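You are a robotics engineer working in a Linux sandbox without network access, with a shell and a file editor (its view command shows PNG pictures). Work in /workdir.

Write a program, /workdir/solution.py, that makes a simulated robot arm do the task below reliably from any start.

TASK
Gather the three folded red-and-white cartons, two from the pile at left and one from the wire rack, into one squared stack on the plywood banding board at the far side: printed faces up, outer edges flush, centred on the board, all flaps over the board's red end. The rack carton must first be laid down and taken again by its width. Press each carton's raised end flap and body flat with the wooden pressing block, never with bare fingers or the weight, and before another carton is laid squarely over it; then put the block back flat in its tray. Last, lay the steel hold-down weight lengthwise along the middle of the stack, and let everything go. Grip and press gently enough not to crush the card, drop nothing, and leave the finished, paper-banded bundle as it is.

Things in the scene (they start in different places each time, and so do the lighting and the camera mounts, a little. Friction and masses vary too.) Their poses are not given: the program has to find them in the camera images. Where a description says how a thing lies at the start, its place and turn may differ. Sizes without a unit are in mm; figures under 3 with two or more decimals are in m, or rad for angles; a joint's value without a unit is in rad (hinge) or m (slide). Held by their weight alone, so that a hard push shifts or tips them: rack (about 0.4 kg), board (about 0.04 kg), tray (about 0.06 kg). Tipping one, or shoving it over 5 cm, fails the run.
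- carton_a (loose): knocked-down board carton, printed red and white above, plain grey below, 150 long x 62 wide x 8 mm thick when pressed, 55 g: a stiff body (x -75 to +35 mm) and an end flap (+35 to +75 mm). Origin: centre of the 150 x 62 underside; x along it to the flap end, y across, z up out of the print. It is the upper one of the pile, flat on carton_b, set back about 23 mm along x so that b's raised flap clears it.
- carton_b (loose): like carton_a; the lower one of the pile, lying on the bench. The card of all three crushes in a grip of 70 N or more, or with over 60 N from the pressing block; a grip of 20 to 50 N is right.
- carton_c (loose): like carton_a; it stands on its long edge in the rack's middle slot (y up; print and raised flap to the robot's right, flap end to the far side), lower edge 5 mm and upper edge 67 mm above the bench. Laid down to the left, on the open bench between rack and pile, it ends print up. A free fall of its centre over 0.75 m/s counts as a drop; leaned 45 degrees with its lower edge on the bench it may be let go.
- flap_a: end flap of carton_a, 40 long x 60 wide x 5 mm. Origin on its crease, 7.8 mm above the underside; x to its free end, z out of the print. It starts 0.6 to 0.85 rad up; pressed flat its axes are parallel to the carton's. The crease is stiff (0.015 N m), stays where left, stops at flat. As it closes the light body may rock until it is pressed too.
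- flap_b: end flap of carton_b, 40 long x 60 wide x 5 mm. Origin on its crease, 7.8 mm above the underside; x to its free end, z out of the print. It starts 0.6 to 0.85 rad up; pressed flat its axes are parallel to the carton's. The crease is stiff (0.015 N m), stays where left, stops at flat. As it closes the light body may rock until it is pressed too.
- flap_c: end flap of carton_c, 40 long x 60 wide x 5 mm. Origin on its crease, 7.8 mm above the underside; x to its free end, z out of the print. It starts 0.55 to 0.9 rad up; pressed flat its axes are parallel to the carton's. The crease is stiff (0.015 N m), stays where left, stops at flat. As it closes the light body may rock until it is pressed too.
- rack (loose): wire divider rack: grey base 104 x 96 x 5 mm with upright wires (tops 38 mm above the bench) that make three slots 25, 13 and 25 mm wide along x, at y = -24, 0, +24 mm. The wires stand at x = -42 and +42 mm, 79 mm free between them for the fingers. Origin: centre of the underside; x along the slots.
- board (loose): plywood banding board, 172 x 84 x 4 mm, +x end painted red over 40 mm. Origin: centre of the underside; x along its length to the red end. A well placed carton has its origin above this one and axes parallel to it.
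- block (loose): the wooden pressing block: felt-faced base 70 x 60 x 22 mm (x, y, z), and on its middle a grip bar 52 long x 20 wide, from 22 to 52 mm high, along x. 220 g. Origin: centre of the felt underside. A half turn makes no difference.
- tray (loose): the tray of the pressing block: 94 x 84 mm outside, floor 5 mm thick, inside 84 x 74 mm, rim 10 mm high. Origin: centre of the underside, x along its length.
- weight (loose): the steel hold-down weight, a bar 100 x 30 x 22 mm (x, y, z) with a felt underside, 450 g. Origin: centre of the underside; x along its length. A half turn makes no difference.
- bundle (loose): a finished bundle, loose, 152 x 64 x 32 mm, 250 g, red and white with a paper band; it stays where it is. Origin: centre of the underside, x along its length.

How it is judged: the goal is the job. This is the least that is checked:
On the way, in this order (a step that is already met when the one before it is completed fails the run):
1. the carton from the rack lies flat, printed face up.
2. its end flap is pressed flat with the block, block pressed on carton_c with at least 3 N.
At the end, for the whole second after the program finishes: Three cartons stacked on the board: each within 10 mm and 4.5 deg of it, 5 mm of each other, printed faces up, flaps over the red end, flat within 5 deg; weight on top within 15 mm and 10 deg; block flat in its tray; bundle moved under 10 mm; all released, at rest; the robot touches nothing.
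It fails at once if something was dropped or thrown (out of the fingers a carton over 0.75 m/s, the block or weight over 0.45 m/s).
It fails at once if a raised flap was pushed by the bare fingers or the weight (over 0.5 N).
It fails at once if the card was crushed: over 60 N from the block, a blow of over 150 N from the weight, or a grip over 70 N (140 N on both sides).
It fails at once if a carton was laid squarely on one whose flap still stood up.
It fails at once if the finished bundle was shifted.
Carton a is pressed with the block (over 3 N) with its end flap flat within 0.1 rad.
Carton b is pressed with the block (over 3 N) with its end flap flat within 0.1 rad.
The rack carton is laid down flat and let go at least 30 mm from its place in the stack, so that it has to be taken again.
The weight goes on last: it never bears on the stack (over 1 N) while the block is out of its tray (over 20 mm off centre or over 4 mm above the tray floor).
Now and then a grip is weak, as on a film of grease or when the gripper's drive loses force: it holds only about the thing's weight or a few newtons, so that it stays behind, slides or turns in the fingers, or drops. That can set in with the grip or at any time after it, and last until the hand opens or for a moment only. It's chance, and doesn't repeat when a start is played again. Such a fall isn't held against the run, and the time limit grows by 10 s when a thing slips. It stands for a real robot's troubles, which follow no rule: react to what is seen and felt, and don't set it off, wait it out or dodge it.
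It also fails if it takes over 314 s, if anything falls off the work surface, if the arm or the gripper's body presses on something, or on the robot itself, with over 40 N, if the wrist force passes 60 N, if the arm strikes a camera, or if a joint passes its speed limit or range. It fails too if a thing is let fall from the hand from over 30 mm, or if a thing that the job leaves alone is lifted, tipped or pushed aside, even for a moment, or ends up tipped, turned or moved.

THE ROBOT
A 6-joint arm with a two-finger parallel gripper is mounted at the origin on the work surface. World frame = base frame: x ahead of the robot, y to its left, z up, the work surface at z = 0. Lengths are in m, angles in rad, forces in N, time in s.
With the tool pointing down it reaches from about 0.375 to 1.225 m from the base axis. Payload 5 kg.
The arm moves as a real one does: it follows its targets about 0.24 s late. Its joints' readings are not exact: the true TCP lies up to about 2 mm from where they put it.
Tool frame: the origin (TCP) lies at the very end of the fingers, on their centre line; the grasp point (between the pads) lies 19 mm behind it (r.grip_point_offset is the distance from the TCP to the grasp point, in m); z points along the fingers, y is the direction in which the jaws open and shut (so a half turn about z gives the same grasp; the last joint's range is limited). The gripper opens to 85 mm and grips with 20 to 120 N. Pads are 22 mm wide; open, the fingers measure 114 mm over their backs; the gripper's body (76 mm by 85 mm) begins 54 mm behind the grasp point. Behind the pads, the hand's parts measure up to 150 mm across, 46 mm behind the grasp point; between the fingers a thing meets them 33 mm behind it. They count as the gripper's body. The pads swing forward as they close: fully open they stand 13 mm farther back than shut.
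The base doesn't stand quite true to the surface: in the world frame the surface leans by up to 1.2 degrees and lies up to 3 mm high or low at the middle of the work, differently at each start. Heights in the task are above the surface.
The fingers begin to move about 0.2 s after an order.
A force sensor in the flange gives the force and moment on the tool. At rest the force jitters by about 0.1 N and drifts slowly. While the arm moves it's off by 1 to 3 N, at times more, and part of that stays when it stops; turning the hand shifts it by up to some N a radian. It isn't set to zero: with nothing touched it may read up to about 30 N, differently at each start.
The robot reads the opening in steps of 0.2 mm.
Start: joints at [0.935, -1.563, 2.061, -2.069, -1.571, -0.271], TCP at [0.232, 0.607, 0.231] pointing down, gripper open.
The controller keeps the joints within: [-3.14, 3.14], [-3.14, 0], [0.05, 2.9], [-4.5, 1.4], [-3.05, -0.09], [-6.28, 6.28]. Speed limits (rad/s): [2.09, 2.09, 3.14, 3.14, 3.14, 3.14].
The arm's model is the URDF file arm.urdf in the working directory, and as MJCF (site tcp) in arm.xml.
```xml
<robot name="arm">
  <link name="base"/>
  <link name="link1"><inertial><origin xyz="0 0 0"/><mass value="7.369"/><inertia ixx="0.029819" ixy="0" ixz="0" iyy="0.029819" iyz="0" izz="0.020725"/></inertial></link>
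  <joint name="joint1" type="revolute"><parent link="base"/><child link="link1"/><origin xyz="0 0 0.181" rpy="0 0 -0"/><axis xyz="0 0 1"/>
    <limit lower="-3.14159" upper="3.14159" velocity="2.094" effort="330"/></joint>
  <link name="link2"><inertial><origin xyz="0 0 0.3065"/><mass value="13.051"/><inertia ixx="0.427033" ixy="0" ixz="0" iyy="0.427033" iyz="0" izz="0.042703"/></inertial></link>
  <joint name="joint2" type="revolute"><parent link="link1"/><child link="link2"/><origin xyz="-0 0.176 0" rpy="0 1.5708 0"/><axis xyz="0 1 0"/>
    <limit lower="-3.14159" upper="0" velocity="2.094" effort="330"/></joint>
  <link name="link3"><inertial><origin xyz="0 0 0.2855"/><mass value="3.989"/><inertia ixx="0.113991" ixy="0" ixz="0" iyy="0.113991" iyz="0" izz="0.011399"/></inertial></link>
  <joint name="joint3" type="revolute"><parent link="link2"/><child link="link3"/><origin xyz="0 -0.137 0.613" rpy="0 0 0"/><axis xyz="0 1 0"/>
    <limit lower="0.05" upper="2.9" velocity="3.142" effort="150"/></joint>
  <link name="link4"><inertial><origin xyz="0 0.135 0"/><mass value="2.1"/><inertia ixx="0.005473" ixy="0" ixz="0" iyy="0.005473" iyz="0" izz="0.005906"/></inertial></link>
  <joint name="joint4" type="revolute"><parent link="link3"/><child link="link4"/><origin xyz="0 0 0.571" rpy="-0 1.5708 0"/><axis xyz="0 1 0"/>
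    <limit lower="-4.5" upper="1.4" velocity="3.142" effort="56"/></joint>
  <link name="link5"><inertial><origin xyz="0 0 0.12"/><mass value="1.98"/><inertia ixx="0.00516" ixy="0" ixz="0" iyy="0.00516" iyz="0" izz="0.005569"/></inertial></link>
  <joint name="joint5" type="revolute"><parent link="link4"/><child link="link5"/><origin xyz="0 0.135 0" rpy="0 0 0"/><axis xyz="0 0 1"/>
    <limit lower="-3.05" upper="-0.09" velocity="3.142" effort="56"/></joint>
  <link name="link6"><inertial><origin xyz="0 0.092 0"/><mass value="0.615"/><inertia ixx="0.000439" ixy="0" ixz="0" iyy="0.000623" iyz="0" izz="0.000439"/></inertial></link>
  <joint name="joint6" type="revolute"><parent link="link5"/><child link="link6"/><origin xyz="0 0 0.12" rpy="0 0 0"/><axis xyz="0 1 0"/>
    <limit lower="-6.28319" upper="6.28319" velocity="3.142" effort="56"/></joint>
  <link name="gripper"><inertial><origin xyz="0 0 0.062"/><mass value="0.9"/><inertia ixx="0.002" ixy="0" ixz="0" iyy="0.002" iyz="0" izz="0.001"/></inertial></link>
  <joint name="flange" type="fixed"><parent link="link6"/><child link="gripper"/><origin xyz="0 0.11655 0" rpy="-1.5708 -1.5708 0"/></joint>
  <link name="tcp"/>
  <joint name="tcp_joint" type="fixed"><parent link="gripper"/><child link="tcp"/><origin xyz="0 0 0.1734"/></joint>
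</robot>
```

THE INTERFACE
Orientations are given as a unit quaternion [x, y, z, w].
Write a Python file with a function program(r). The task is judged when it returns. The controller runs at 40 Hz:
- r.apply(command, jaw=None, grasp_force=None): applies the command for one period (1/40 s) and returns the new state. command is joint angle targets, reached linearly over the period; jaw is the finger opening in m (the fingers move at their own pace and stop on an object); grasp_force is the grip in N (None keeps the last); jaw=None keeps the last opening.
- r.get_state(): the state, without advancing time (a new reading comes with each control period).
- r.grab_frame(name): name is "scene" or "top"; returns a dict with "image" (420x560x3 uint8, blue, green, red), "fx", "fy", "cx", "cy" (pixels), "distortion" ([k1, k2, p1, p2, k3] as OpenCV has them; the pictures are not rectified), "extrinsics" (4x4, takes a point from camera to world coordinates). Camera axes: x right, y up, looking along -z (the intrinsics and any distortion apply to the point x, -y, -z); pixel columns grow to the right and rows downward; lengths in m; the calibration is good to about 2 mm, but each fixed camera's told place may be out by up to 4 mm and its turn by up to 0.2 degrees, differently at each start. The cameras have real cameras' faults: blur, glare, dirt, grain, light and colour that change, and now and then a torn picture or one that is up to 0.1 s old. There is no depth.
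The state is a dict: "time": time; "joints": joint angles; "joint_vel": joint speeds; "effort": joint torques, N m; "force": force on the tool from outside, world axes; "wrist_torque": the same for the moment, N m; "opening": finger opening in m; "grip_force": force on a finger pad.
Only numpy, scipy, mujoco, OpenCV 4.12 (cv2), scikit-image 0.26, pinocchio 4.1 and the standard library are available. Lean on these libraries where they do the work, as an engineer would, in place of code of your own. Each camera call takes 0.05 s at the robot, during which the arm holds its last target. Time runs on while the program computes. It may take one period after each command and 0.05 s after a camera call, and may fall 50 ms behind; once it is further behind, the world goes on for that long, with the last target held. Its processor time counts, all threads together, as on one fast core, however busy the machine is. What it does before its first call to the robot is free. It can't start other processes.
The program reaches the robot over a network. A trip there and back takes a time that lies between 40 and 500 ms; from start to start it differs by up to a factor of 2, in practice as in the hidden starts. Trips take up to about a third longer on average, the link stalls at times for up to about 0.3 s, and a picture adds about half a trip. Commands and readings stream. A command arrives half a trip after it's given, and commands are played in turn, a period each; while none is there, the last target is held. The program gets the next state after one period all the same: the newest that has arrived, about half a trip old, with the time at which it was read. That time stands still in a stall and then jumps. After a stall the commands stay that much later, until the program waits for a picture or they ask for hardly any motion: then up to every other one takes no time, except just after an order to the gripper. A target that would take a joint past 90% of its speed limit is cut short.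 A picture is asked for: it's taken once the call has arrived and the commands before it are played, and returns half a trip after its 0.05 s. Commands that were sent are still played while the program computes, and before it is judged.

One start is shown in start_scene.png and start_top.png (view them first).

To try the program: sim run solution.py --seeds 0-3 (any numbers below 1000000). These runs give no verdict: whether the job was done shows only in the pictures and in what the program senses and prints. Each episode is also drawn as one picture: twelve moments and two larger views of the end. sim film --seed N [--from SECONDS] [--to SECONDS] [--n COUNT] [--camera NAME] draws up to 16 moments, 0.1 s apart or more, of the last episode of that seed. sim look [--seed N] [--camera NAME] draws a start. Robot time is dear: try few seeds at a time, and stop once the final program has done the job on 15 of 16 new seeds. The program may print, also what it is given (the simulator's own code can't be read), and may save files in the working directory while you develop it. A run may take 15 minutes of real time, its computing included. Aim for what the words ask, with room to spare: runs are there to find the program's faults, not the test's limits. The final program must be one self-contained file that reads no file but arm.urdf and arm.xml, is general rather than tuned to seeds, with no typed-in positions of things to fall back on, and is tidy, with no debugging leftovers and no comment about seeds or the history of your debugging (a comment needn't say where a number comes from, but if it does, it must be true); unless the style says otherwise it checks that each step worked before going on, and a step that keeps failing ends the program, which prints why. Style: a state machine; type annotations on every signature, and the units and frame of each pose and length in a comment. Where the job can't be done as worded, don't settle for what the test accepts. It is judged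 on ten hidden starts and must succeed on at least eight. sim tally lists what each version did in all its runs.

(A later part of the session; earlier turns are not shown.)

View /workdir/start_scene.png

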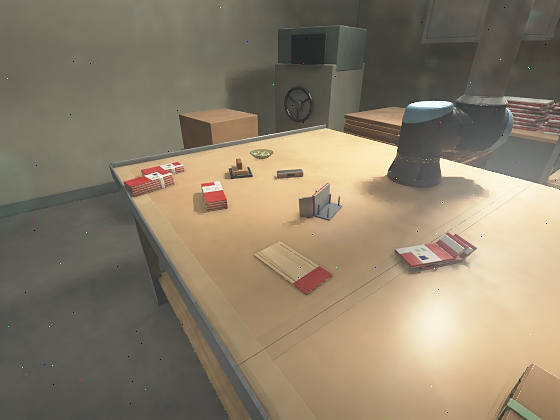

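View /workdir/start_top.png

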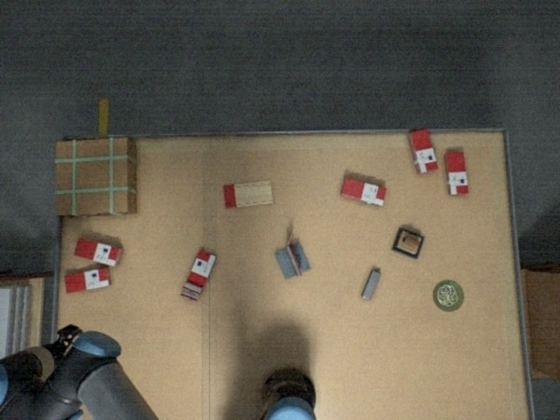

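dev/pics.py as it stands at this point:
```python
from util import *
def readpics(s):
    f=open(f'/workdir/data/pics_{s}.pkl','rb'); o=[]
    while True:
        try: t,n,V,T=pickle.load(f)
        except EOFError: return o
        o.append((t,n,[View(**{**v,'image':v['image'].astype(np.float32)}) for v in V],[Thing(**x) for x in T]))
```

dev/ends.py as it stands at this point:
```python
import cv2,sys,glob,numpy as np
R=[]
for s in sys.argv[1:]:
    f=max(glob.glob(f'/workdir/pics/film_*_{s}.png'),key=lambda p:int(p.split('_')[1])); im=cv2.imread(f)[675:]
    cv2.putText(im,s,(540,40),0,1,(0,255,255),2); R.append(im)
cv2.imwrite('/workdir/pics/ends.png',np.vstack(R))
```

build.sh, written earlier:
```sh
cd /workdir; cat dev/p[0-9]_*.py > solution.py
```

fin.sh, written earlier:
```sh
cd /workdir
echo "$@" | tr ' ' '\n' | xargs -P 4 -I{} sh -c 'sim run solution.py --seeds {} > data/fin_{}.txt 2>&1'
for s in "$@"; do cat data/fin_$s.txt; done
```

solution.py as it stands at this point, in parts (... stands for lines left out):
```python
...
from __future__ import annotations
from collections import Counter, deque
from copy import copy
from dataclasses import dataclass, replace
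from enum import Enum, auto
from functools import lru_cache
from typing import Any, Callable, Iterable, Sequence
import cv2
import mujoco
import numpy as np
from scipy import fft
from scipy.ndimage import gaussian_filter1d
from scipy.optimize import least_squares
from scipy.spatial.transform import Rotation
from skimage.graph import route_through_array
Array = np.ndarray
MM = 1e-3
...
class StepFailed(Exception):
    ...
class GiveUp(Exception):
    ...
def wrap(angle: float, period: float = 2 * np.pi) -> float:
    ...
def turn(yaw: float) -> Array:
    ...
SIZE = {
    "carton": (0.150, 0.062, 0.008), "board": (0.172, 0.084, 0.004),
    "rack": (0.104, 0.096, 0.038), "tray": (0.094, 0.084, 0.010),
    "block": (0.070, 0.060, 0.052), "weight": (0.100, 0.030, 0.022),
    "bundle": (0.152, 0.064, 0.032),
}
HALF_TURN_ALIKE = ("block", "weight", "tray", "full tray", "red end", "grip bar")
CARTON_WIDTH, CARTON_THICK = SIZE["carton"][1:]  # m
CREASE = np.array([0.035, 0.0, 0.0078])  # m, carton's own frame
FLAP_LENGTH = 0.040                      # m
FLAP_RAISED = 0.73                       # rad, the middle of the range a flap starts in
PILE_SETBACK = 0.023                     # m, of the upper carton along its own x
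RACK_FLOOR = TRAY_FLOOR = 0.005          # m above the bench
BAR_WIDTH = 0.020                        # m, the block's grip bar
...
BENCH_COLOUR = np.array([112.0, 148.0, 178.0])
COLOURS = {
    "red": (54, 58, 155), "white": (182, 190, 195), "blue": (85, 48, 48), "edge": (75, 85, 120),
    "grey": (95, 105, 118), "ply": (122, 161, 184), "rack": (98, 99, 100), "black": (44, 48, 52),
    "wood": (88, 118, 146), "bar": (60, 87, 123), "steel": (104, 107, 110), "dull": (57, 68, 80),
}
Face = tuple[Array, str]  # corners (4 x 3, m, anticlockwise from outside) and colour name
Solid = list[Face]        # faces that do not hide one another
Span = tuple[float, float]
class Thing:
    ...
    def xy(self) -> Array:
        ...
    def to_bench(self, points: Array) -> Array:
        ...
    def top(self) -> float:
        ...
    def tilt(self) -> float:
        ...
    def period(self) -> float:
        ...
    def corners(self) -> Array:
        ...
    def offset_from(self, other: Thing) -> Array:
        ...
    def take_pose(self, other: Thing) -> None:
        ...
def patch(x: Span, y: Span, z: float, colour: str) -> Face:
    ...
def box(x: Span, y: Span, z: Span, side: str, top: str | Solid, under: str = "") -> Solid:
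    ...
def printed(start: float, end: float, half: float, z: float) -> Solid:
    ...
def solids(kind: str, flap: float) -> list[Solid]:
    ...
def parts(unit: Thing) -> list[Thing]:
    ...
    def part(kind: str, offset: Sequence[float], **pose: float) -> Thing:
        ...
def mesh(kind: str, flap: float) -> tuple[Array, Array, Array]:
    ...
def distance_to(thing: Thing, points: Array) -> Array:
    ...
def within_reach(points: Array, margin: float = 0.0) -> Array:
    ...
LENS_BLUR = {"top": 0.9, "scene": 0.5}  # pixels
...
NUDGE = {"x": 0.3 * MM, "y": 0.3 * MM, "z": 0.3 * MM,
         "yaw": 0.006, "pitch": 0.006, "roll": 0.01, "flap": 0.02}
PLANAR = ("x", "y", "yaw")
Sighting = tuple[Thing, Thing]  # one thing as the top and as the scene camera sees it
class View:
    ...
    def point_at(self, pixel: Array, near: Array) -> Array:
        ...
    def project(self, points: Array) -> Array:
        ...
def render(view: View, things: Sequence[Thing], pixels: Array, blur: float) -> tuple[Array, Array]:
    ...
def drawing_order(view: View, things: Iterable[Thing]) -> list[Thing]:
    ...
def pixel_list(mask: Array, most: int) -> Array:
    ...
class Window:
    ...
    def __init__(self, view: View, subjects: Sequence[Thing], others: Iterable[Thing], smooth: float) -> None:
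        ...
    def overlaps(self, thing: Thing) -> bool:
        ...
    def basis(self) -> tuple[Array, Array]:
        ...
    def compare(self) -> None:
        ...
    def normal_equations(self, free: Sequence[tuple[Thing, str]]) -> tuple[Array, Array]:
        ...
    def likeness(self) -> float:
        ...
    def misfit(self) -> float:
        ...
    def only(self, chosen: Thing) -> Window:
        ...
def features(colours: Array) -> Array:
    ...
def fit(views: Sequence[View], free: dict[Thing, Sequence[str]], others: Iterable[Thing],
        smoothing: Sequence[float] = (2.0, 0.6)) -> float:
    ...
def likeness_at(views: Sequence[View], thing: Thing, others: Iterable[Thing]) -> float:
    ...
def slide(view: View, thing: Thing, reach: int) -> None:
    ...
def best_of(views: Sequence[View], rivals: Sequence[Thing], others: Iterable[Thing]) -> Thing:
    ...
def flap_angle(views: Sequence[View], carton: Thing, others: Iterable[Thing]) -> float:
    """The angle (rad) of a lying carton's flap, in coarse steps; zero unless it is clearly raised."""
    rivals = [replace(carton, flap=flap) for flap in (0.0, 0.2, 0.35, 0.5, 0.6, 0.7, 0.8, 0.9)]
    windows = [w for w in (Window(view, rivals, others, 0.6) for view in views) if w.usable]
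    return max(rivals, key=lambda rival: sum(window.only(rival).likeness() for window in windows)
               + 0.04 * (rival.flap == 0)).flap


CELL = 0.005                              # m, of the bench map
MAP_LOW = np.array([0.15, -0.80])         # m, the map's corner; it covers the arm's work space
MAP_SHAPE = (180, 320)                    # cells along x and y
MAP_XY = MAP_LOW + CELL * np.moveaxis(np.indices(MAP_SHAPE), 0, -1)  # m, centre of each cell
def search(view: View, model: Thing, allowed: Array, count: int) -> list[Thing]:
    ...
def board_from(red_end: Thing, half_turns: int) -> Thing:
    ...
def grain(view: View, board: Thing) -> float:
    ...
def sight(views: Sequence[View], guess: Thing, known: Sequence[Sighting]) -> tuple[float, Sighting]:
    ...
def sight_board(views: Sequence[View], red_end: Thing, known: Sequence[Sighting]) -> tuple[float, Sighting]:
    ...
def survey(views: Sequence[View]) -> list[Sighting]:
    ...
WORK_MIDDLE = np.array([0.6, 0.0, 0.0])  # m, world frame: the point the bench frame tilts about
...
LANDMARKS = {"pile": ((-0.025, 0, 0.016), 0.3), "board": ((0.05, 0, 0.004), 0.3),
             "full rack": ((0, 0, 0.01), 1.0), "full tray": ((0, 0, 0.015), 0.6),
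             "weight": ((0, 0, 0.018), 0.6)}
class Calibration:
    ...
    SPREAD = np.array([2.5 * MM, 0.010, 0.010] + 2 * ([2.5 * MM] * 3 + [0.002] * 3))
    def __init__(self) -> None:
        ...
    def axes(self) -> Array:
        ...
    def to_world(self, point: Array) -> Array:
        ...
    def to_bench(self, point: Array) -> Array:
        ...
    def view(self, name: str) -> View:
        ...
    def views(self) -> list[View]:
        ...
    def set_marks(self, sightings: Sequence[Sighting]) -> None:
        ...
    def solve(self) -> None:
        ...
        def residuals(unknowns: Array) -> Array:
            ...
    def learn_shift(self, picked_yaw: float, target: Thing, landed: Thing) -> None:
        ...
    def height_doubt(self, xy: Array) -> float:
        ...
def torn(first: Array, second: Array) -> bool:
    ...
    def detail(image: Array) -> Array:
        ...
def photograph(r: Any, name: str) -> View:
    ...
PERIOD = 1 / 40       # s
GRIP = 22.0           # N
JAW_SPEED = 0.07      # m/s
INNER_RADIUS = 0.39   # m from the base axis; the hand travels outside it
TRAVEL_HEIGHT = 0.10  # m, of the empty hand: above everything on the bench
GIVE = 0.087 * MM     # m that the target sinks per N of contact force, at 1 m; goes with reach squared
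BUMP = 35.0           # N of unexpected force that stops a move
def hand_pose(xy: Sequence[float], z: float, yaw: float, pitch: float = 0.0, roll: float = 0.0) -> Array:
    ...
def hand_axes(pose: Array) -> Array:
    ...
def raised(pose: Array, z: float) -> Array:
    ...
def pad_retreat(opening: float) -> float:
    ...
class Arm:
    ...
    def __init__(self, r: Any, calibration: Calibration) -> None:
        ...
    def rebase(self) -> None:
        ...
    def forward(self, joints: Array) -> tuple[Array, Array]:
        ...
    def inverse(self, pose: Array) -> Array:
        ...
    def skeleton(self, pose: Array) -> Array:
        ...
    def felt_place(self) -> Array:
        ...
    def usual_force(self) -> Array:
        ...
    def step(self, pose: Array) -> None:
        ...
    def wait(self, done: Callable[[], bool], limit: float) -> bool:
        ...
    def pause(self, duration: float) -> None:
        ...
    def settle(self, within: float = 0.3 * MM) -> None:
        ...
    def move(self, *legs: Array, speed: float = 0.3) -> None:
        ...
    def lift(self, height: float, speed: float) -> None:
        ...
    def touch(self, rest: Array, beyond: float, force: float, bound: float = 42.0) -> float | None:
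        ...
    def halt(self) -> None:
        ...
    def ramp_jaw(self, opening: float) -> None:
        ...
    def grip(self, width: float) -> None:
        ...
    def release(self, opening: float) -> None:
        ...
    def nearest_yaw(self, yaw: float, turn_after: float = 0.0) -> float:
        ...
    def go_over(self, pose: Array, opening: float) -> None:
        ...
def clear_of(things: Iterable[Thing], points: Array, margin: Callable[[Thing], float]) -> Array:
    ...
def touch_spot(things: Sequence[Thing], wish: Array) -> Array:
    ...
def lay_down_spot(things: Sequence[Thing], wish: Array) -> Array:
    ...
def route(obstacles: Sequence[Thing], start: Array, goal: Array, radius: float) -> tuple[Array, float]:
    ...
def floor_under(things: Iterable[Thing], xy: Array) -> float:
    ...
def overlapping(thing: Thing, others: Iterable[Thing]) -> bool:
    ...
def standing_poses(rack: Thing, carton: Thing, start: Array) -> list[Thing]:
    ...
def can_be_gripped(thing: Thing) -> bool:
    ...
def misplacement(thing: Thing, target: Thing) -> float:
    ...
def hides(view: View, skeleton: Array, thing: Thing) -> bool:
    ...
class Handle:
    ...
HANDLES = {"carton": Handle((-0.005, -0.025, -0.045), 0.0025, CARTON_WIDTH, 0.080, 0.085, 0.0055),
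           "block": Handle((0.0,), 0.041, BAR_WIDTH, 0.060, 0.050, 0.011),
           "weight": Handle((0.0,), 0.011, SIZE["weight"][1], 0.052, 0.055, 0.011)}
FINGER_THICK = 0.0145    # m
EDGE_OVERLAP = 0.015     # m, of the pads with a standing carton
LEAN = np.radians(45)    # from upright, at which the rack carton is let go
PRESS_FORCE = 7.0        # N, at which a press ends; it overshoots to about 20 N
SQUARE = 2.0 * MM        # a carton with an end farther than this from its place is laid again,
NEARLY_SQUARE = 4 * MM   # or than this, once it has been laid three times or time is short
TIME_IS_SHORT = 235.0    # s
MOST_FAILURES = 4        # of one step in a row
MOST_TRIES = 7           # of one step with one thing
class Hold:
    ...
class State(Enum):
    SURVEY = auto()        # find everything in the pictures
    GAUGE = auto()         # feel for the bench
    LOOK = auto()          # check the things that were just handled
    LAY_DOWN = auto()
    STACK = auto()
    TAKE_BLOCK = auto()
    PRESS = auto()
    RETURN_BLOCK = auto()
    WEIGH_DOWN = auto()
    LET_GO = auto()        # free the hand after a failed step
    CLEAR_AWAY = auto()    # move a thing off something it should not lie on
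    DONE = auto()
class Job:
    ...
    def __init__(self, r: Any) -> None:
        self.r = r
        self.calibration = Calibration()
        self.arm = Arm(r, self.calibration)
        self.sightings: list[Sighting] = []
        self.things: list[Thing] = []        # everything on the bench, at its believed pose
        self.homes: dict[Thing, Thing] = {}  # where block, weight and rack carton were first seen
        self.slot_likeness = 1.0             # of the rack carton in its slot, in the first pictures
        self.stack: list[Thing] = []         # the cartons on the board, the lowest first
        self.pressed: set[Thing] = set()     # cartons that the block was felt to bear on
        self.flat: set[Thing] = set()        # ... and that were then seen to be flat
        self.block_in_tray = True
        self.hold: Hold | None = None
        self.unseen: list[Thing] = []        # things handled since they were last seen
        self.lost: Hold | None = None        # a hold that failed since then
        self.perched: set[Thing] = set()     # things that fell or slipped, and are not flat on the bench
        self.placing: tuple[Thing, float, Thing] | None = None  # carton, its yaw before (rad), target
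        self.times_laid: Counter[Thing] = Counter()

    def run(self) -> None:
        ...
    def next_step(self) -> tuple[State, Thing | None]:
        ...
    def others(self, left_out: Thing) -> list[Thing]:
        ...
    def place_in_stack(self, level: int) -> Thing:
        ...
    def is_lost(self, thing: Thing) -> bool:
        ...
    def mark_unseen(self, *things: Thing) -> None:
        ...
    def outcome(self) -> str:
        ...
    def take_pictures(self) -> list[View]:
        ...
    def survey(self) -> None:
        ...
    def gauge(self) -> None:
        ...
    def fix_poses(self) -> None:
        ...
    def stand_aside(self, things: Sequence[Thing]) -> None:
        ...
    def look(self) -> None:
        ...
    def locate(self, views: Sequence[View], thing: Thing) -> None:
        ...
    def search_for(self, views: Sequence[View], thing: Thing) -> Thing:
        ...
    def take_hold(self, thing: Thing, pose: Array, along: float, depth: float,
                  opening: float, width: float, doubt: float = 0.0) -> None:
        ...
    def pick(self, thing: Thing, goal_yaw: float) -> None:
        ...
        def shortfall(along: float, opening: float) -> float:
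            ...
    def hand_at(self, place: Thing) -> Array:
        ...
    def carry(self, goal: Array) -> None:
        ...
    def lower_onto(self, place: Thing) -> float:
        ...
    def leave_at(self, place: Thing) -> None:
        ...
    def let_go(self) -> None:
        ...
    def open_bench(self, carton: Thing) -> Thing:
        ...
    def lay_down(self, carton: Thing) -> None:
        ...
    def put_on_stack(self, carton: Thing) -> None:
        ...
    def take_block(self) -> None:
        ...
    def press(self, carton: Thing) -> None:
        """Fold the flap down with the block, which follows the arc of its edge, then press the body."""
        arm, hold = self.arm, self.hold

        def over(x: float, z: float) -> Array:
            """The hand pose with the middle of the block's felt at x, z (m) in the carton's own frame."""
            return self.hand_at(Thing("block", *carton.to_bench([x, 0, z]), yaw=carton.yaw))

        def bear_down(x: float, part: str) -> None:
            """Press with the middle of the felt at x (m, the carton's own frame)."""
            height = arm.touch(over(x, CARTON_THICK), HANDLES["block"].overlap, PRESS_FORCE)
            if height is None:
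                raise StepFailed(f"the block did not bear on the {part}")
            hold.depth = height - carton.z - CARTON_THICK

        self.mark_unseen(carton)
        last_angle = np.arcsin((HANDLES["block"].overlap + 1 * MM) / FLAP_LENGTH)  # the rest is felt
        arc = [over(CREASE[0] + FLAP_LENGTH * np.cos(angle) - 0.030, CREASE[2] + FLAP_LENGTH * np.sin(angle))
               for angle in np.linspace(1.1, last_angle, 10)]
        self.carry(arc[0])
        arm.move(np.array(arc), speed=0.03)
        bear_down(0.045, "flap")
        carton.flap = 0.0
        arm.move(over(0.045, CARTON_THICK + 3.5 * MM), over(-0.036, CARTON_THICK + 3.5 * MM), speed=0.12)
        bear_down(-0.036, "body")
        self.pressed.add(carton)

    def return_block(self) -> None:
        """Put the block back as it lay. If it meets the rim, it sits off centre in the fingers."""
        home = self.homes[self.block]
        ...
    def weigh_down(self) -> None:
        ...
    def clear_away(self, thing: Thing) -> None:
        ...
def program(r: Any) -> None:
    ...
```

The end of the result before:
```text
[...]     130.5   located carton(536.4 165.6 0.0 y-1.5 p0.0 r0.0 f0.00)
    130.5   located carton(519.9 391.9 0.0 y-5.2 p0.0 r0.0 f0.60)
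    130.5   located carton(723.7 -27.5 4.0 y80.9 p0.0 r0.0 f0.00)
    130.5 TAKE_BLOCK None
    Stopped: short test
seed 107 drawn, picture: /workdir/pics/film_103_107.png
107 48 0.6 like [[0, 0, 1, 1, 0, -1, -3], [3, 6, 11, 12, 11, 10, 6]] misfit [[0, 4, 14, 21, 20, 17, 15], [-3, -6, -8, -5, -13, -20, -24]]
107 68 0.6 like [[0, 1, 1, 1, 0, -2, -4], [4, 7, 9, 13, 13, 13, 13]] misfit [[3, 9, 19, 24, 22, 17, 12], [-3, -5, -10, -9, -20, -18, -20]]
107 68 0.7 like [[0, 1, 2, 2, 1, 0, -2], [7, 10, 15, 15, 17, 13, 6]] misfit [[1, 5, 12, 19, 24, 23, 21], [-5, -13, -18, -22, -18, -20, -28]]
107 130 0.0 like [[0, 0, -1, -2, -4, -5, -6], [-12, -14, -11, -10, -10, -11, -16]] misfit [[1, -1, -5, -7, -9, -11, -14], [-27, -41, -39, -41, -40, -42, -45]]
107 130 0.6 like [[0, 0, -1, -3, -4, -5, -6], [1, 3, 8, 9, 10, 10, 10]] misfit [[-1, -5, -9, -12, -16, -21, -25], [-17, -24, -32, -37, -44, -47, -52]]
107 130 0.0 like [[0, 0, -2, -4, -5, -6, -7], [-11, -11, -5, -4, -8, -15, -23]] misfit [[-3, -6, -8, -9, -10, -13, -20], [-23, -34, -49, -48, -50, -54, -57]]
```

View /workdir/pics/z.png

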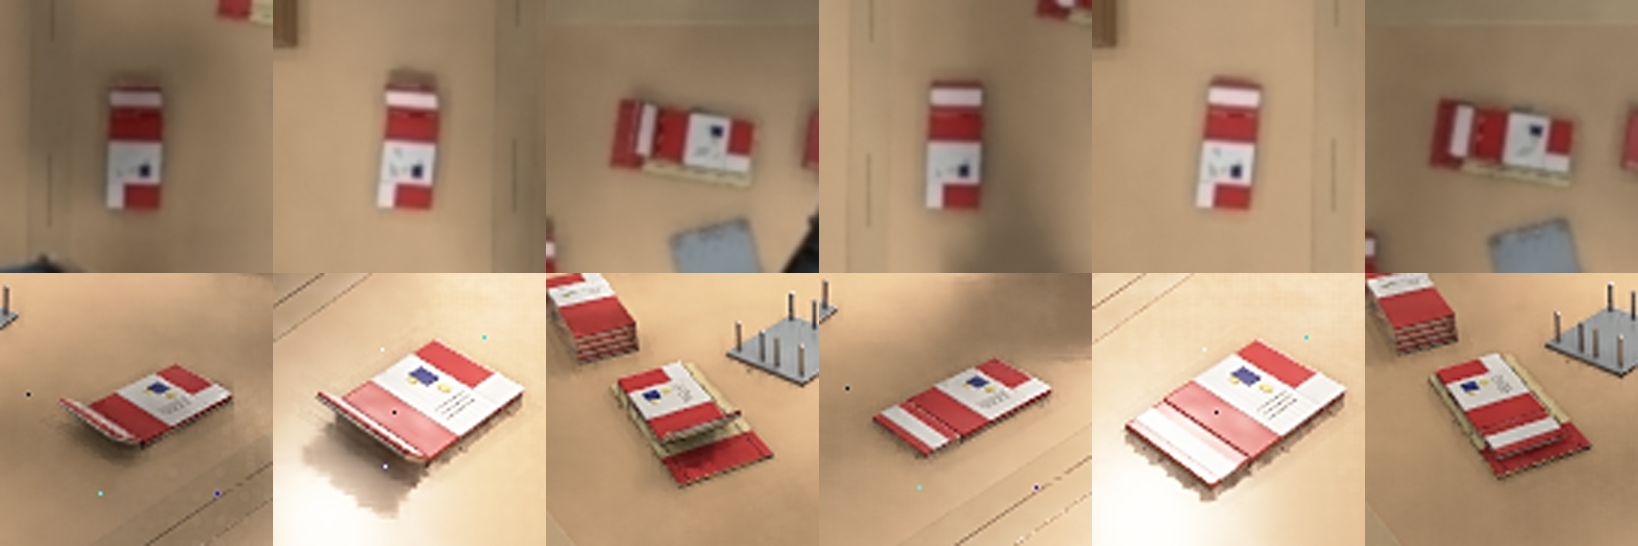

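```bash
cd /workdir/dev; cat > t12.py <<'E'
from pics import *
import sys
from multiprocessing import Pool
def f(s):
  o=[]
  try: P=readpics(s)
  except Exception: return o
  T=P[0][3]
  for t,n,V,th in P[1:]:
   for c in th:
    if c.kind!='carton' or c.tilt>.02 or c.z>.005: continue
    if s in (16,18,13) and t<130 and s==16 and t<70: continue
    oth=[T[0],T[4]]
    rivals=[replace(c,flap=f) for f in (0,.2,.35,.5,.6,.7,.8,.9)]
    W=[Window(v,rivals,oth,.6) for v in V]
    L=np.array([[w.only(r).likeness() for r in rivals] for w in W]).sum(0); M=np.array([[w.only(r).misfit() for r in rivals] for w in W]).sum(0)
    L=(L-L[0])[1:]; M=(M[0]-M)[1:]
    o.append((s,round(t),c.flap>0 and not (s==107 and t>100),L.max(),M.max(),(L+.3*M).max(),(L+.5*M).max()))
  return o
R=sum(Pool(4).map(f,list(range(0,24))+[107]),[])
for flag in (True,False):
  X=[r for r in R if r[2]==flag]; A=np.array([r[3:] for r in X]); print(flag,len(X)); 
  for k in range(4):
    i=np.argsort(A[:,k]*(1 if flag else -1))[:7]; print('  ',[(X[j][0],X[j][1],round(A[j,k],2)) for j in i])
E
OMP_NUM_THREADS=1 python t12.py | sed 's/np.float64//g'
```

```text
True 73
   [(3, 143, (-0.06)), (3, 121, (-0.06)), (16, 87, (0.07)), (15, 86, (0.08)), (4, 52, (0.11)), (6, 53, (0.11)), (3, 59, (0.12))]
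   [(3, 143, (-0.29)), (3, 121, (-0.29)), (9, 92, (-0.15)), (9, 66, (-0.12)), (11, 85, (-0.02)), (17, 85, (-0.02)), (17, 73, (-0.01))]
   [(3, 143, (-0.15)), (3, 121, (-0.15)), (9, 92, (0.04)), (9, 66, (0.05)), (7, 69, (0.09)), (11, 85, (0.11)), (3, 59, (0.12))]
   [(3, 143, (-0.21)), (3, 121, (-0.2)), (9, 92, (-0.02)), (9, 66, (-0.0)), (7, 69, (0.08)), (11, 85, (0.11)), (3, 59, (0.12))]
False 88
   [(0, 70, (0.17)), (4, 68, (0.16)), (4, 68, (0.14)), (17, 116, (0.12)), (107, 130, (0.06)), (20, 145, (0.03)), (20, 161, (0.03))]
   [(17, 116, (0.11)), (0, 70, (-0.01)), (11, 120, (-0.01)), (4, 68, (-0.03)), (17, 183, (-0.06)), (4, 68, (-0.12)), (16, 164, (-0.12))]
   [(0, 70, (0.16)), (17, 116, (0.15)), (4, 68, (0.13)), (4, 68, (0.09)), (107, 130, (-0.05)), (16, 164, (-0.05)), (17, 183, (-0.05))]
   [(17, 116, (0.17)), (0, 70, (0.15)), (4, 68, (0.11)), (4, 68, (0.06)), (17, 183, (-0.06)), (16, 164, (-0.07)), (107, 130, (-0.08))]
```

```bash
cd /workdir/dev; python - <<'E'
def rep(a,b):
    global s
    assert s.count(a)==1,a
    s=s.replace(a,b)
p='p2_vision.py'; s=open(p).read()
rep('''in coarse steps; zero unless it is clearly raised."""''','''in coarse steps.

    Glare spoils the likeness and shadows spoil the misfit, so the two are weighed together."""''')
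rep('''    return max(rivals, key=lambda rival: sum(window.only(rival).likeness() for window in windows)
               + 0.04 * (rival.flap == 0)).flap
''','''    return max(rivals, key=lambda rival: sum(w.only(rival).likeness() - 0.3 * w.only(rival).misfit() for w in windows)
               + 0.01 * (rival.flap == 0)).flap
''')
open(p,'w').write(s)
p='p5_job.py'; s=open(p).read()
rep('''        self.pressed.add(carton)
''','''        self.pressed.add(carton)
        self.times_pressed[carton] += 1
        if self.times_pressed[carton] > 1:
            self.flat.add(carton)
''')
rep('''# ... and that were then seen to be flat
''','''# ... and that were then seen to be flat, or felt so twice
        self.times_pressed: Counter[Thing] = Counter()
''')
open(p,'w').write(s)
E
rm short; sh build.sh; cat > t13.py <<'E'
from pics import *
P=readpics(107); T=P[0][3]
print([flap_angle(V,th[0],[T[0],T[4]]) for t,n,V,th in P[1:] if th[0].kind=='carton'])
E
python t13.py; cd ..; python -m pyflakes solution.py; awk 'length>120{print NR": "length": "$0}' solution.py; md5sum solution.py; sh dev/fin.sh 108 109 110 111 | grep -v -e '^1 run' -e printed -e drawn; sim tally | tail -1; python dev/ends.py 108 109 110 111
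```

View /workdir/pics/ends.png

```text
[0.6, 0.6, 0.7, 0.0, 0.0, 0.0]
577bd24c9d1318087557e51b43281443  solution.py
seed 108: ran (197.06 s, 2.71 s of it while the program computed)
  peaks (forces smoothed over 0.04 s; joint_speed as a share of its limit): {'wrist_N': 29.84, 'joint_speed': 0.8}
    STACK at 140 s: the grip went weak
    LET_GO at 140 s: the thing slipped out of the fingers
    Done: the cartons were seen within 1.3 mm of the board's middle and 0.9 mm of each other, the weight within 2.4 mm of the middle.
seed 109: ran (222.67 s, 3.71 s of it while the program computed)
  peaks (forces smoothed over 0.04 s; joint_speed as a share of its limit): {'wrist_N': 32.57, 'joint_speed': 0.75}
    Done: the cartons were seen within 0.8 mm of the board's middle and 0.9 mm of each other, the weight within 3.1 mm of the middle.
seed 110: ran (239.94 s, 2.81 s of it while the program computed)
  peaks (forces smoothed over 0.04 s; joint_speed as a share of its limit): {'wrist_N': 32.19, 'joint_speed': 0.72}
    STACK at 59 s: the grip went weak
    LET_GO at 59 s: the thing slipped out of the fingers
    PRESS at 89 s: the grip went weak
    LET_GO at 90 s: the thing slipped out of the fingers
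    Done: the cartons were seen within 1.2 mm of the board's middle and 1.6 mm of each other, the weight within 3.8 mm of the middle.
seed 111: ran (219.08 s, 6.47 s of it while the program computed)
  peaks (forces smoothed over 0.04 s; joint_speed as a share of its limit): {'wrist_N': 34.97, 'joint_speed': 0.7}
    STACK at 174 s: the thing slipped out of the fingers
    Done: the cartons were seen within 0.8 mm of the board's middle and 1.1 mm of each other, the weight within 3.3 mm of the middle.
version 55, solution.py as it stands: 4 runs, on seeds 108-111; peak wrist force 35 N, highest fall 4 mm, largest shift of a thing to be left alone 0 mm
```

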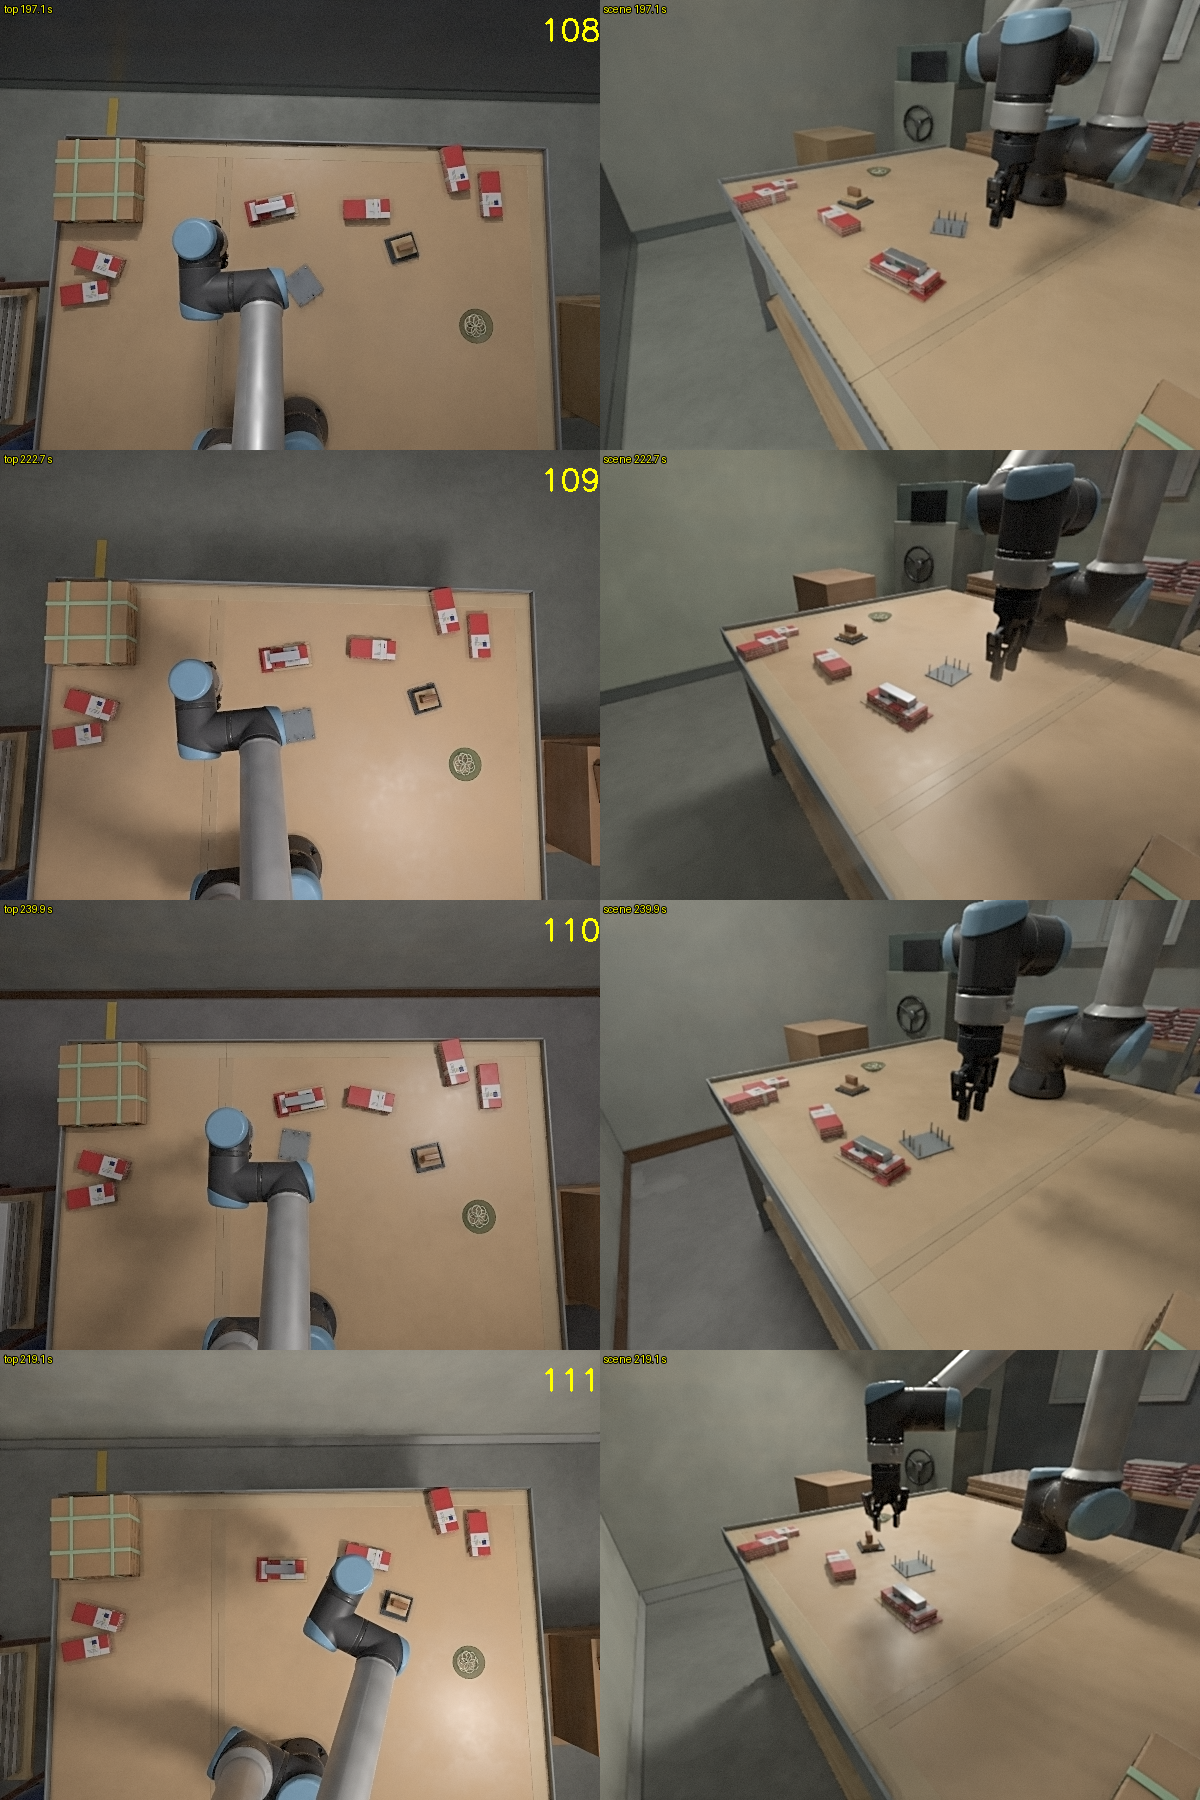

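```bash
cd /workdir; sh dev/fin.sh 112 113 114 115 | grep -v -e '^1 run' -e printed -e drawn; sim tally | tail -1; python dev/ends.py 112 113 114 115
```

View /workdir/pics/ends.png

```text
seed 112: ran (226.6 s, 2.91 s of it while the program computed)
  peaks (forces smoothed over 0.04 s; joint_speed as a share of its limit): {'wrist_N': 32.39, 'joint_speed': 0.66}
    Done: the cartons were seen within 1.9 mm of the board's middle and 1.2 mm of each other, the weight within 2.1 mm of the middle.
seed 113: ran (207.53 s, 3.17 s of it while the program computed)
  peaks (forces smoothed over 0.04 s; joint_speed as a share of its limit): {'wrist_N': 30.31, 'joint_speed': 0.71}
    Done: the cartons were seen within 1.0 mm of the board's middle and 1.7 mm of each other, the weight within 3.1 mm of the middle.
seed 114: ran (179.12 s, 2.87 s of it while the program computed)
  peaks (forces smoothed over 0.04 s; joint_speed as a share of its limit): {'wrist_N': 28.12, 'joint_speed': 0.74}
    STACK at 128 s: the grip went weak
    LET_GO at 129 s: the thing slipped out of the fingers
    Done: the cartons were seen within 1.7 mm of the board's middle and 1.1 mm of each other, the weight within 1.7 mm of the middle.
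seed 115: ran (192.98 s, 3.2 s of it while the program computed)
  peaks (forces smoothed over 0.04 s; joint_speed as a share of its limit): {'wrist_N': 28.91, 'joint_speed': 0.73}
    Done: the cartons were seen within 0.4 mm of the board's middle and 0.5 mm of each other, the weight within 0.4 mm of the middle.
version 55, solution.py as it stands: 8 runs, on seeds 108-115; peak wrist force 35 N, highest fall 6 mm, largest shift of a thing to be left alone 6 mm
```

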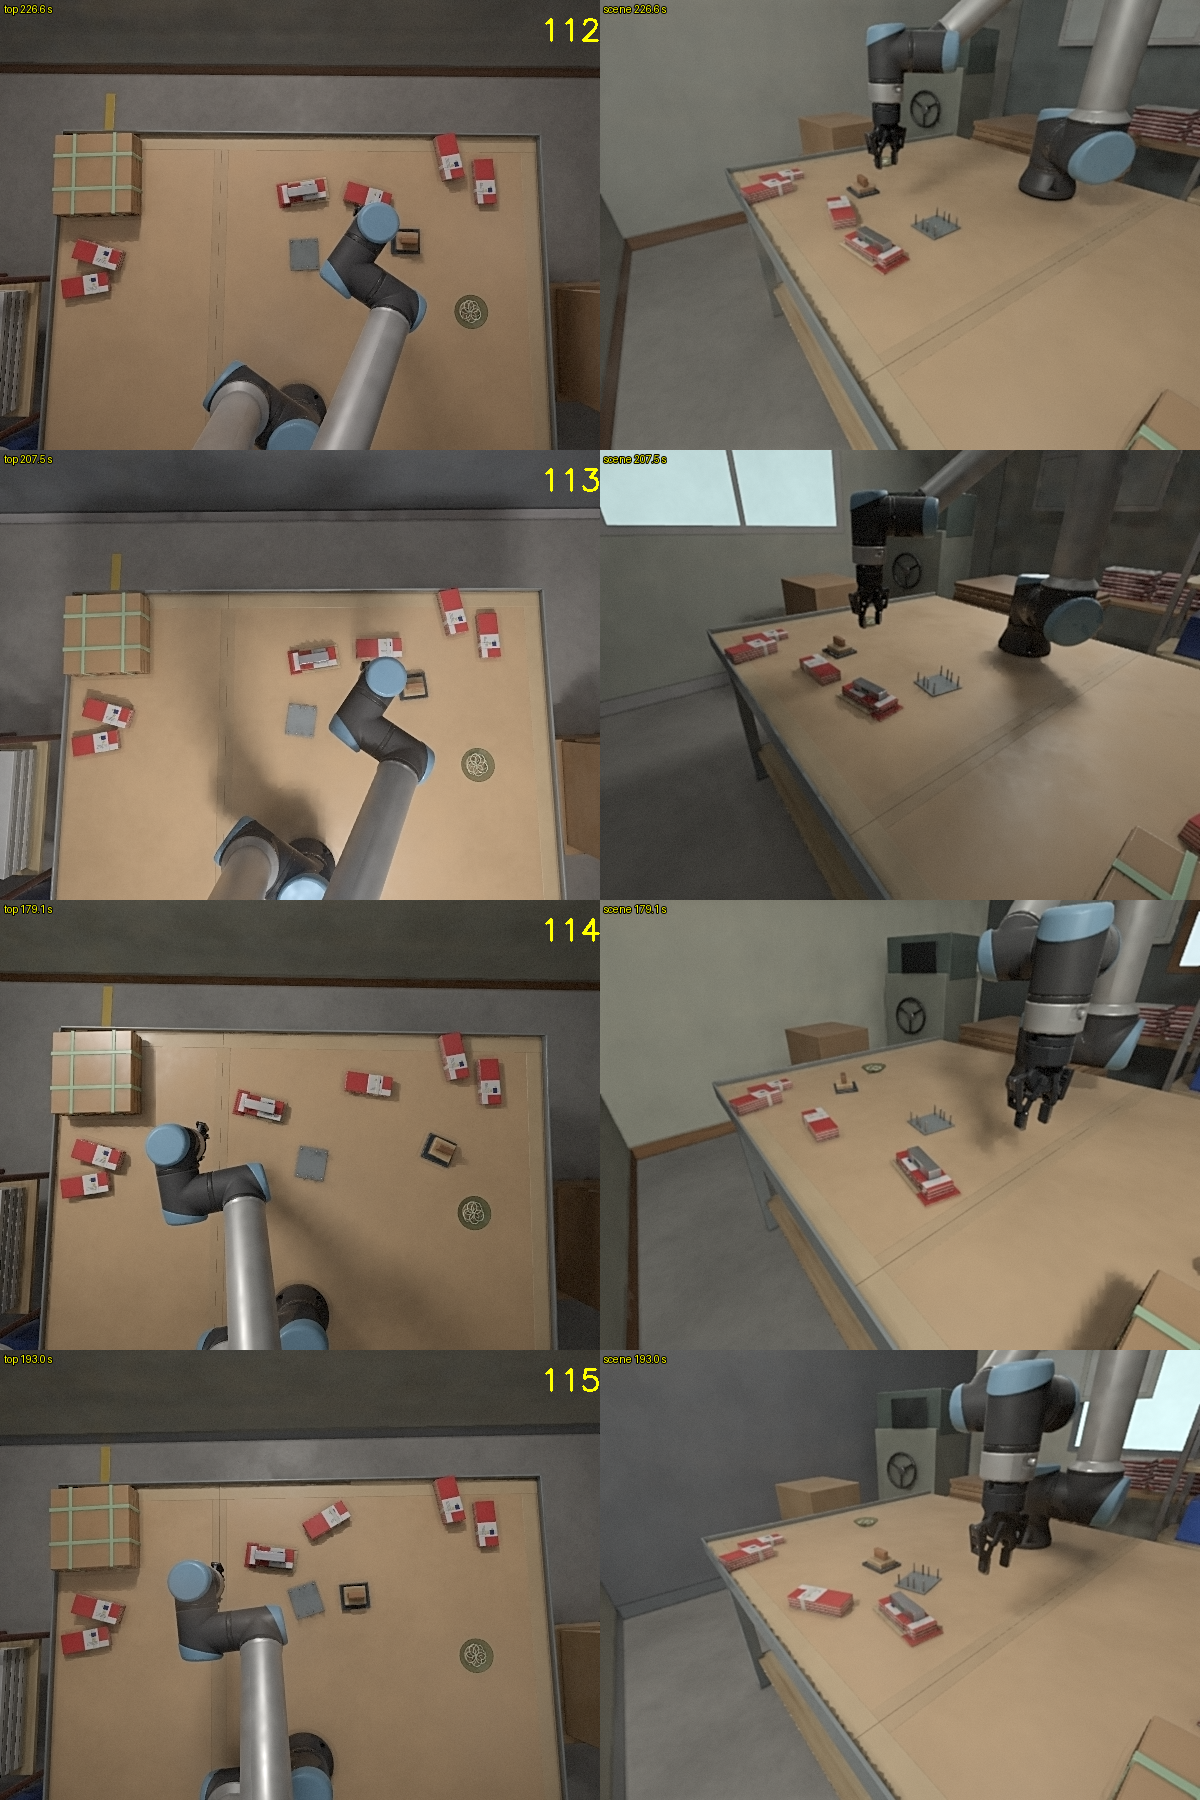

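```bash
cd /workdir; cat > dev/diffs.py <<'E'
import cv2,numpy as np,sys,subprocess
R=[]
for s in sys.argv[1:]:
  row=[]
  for cam,(y,x) in (('top',(150,230)),('scene',(150,200))):
    f=subprocess.run(f'sim film --seed {s} --n 2 --camera {cam}',shell=True,capture_output=True,text=True).stdout.split()[-1]
    im=cv2.imread(f).astype(float); a,b=im[:,:600],im[:,600:]
    a,b=(np.log(z+10) for z in (a,b)); d=b-a; d-=cv2.GaussianBlur(cv2.medianBlur(d.astype(np.float32),5),(0,0),12)*.7
    row.append(cv2.resize(np.clip(128+220*d,0,255).astype(np.uint8)[y:y+150,x:x+240],None,fx=3.2,fy=3.2,interpolation=cv2.INTER_CUBIC))
  R.append(np.hstack(row))
cv2.imwrite('pics/z.png',np.vstack(R))
E
python dev/diffs.py 112 113 114 115
```

View /workdir/pics/z.png

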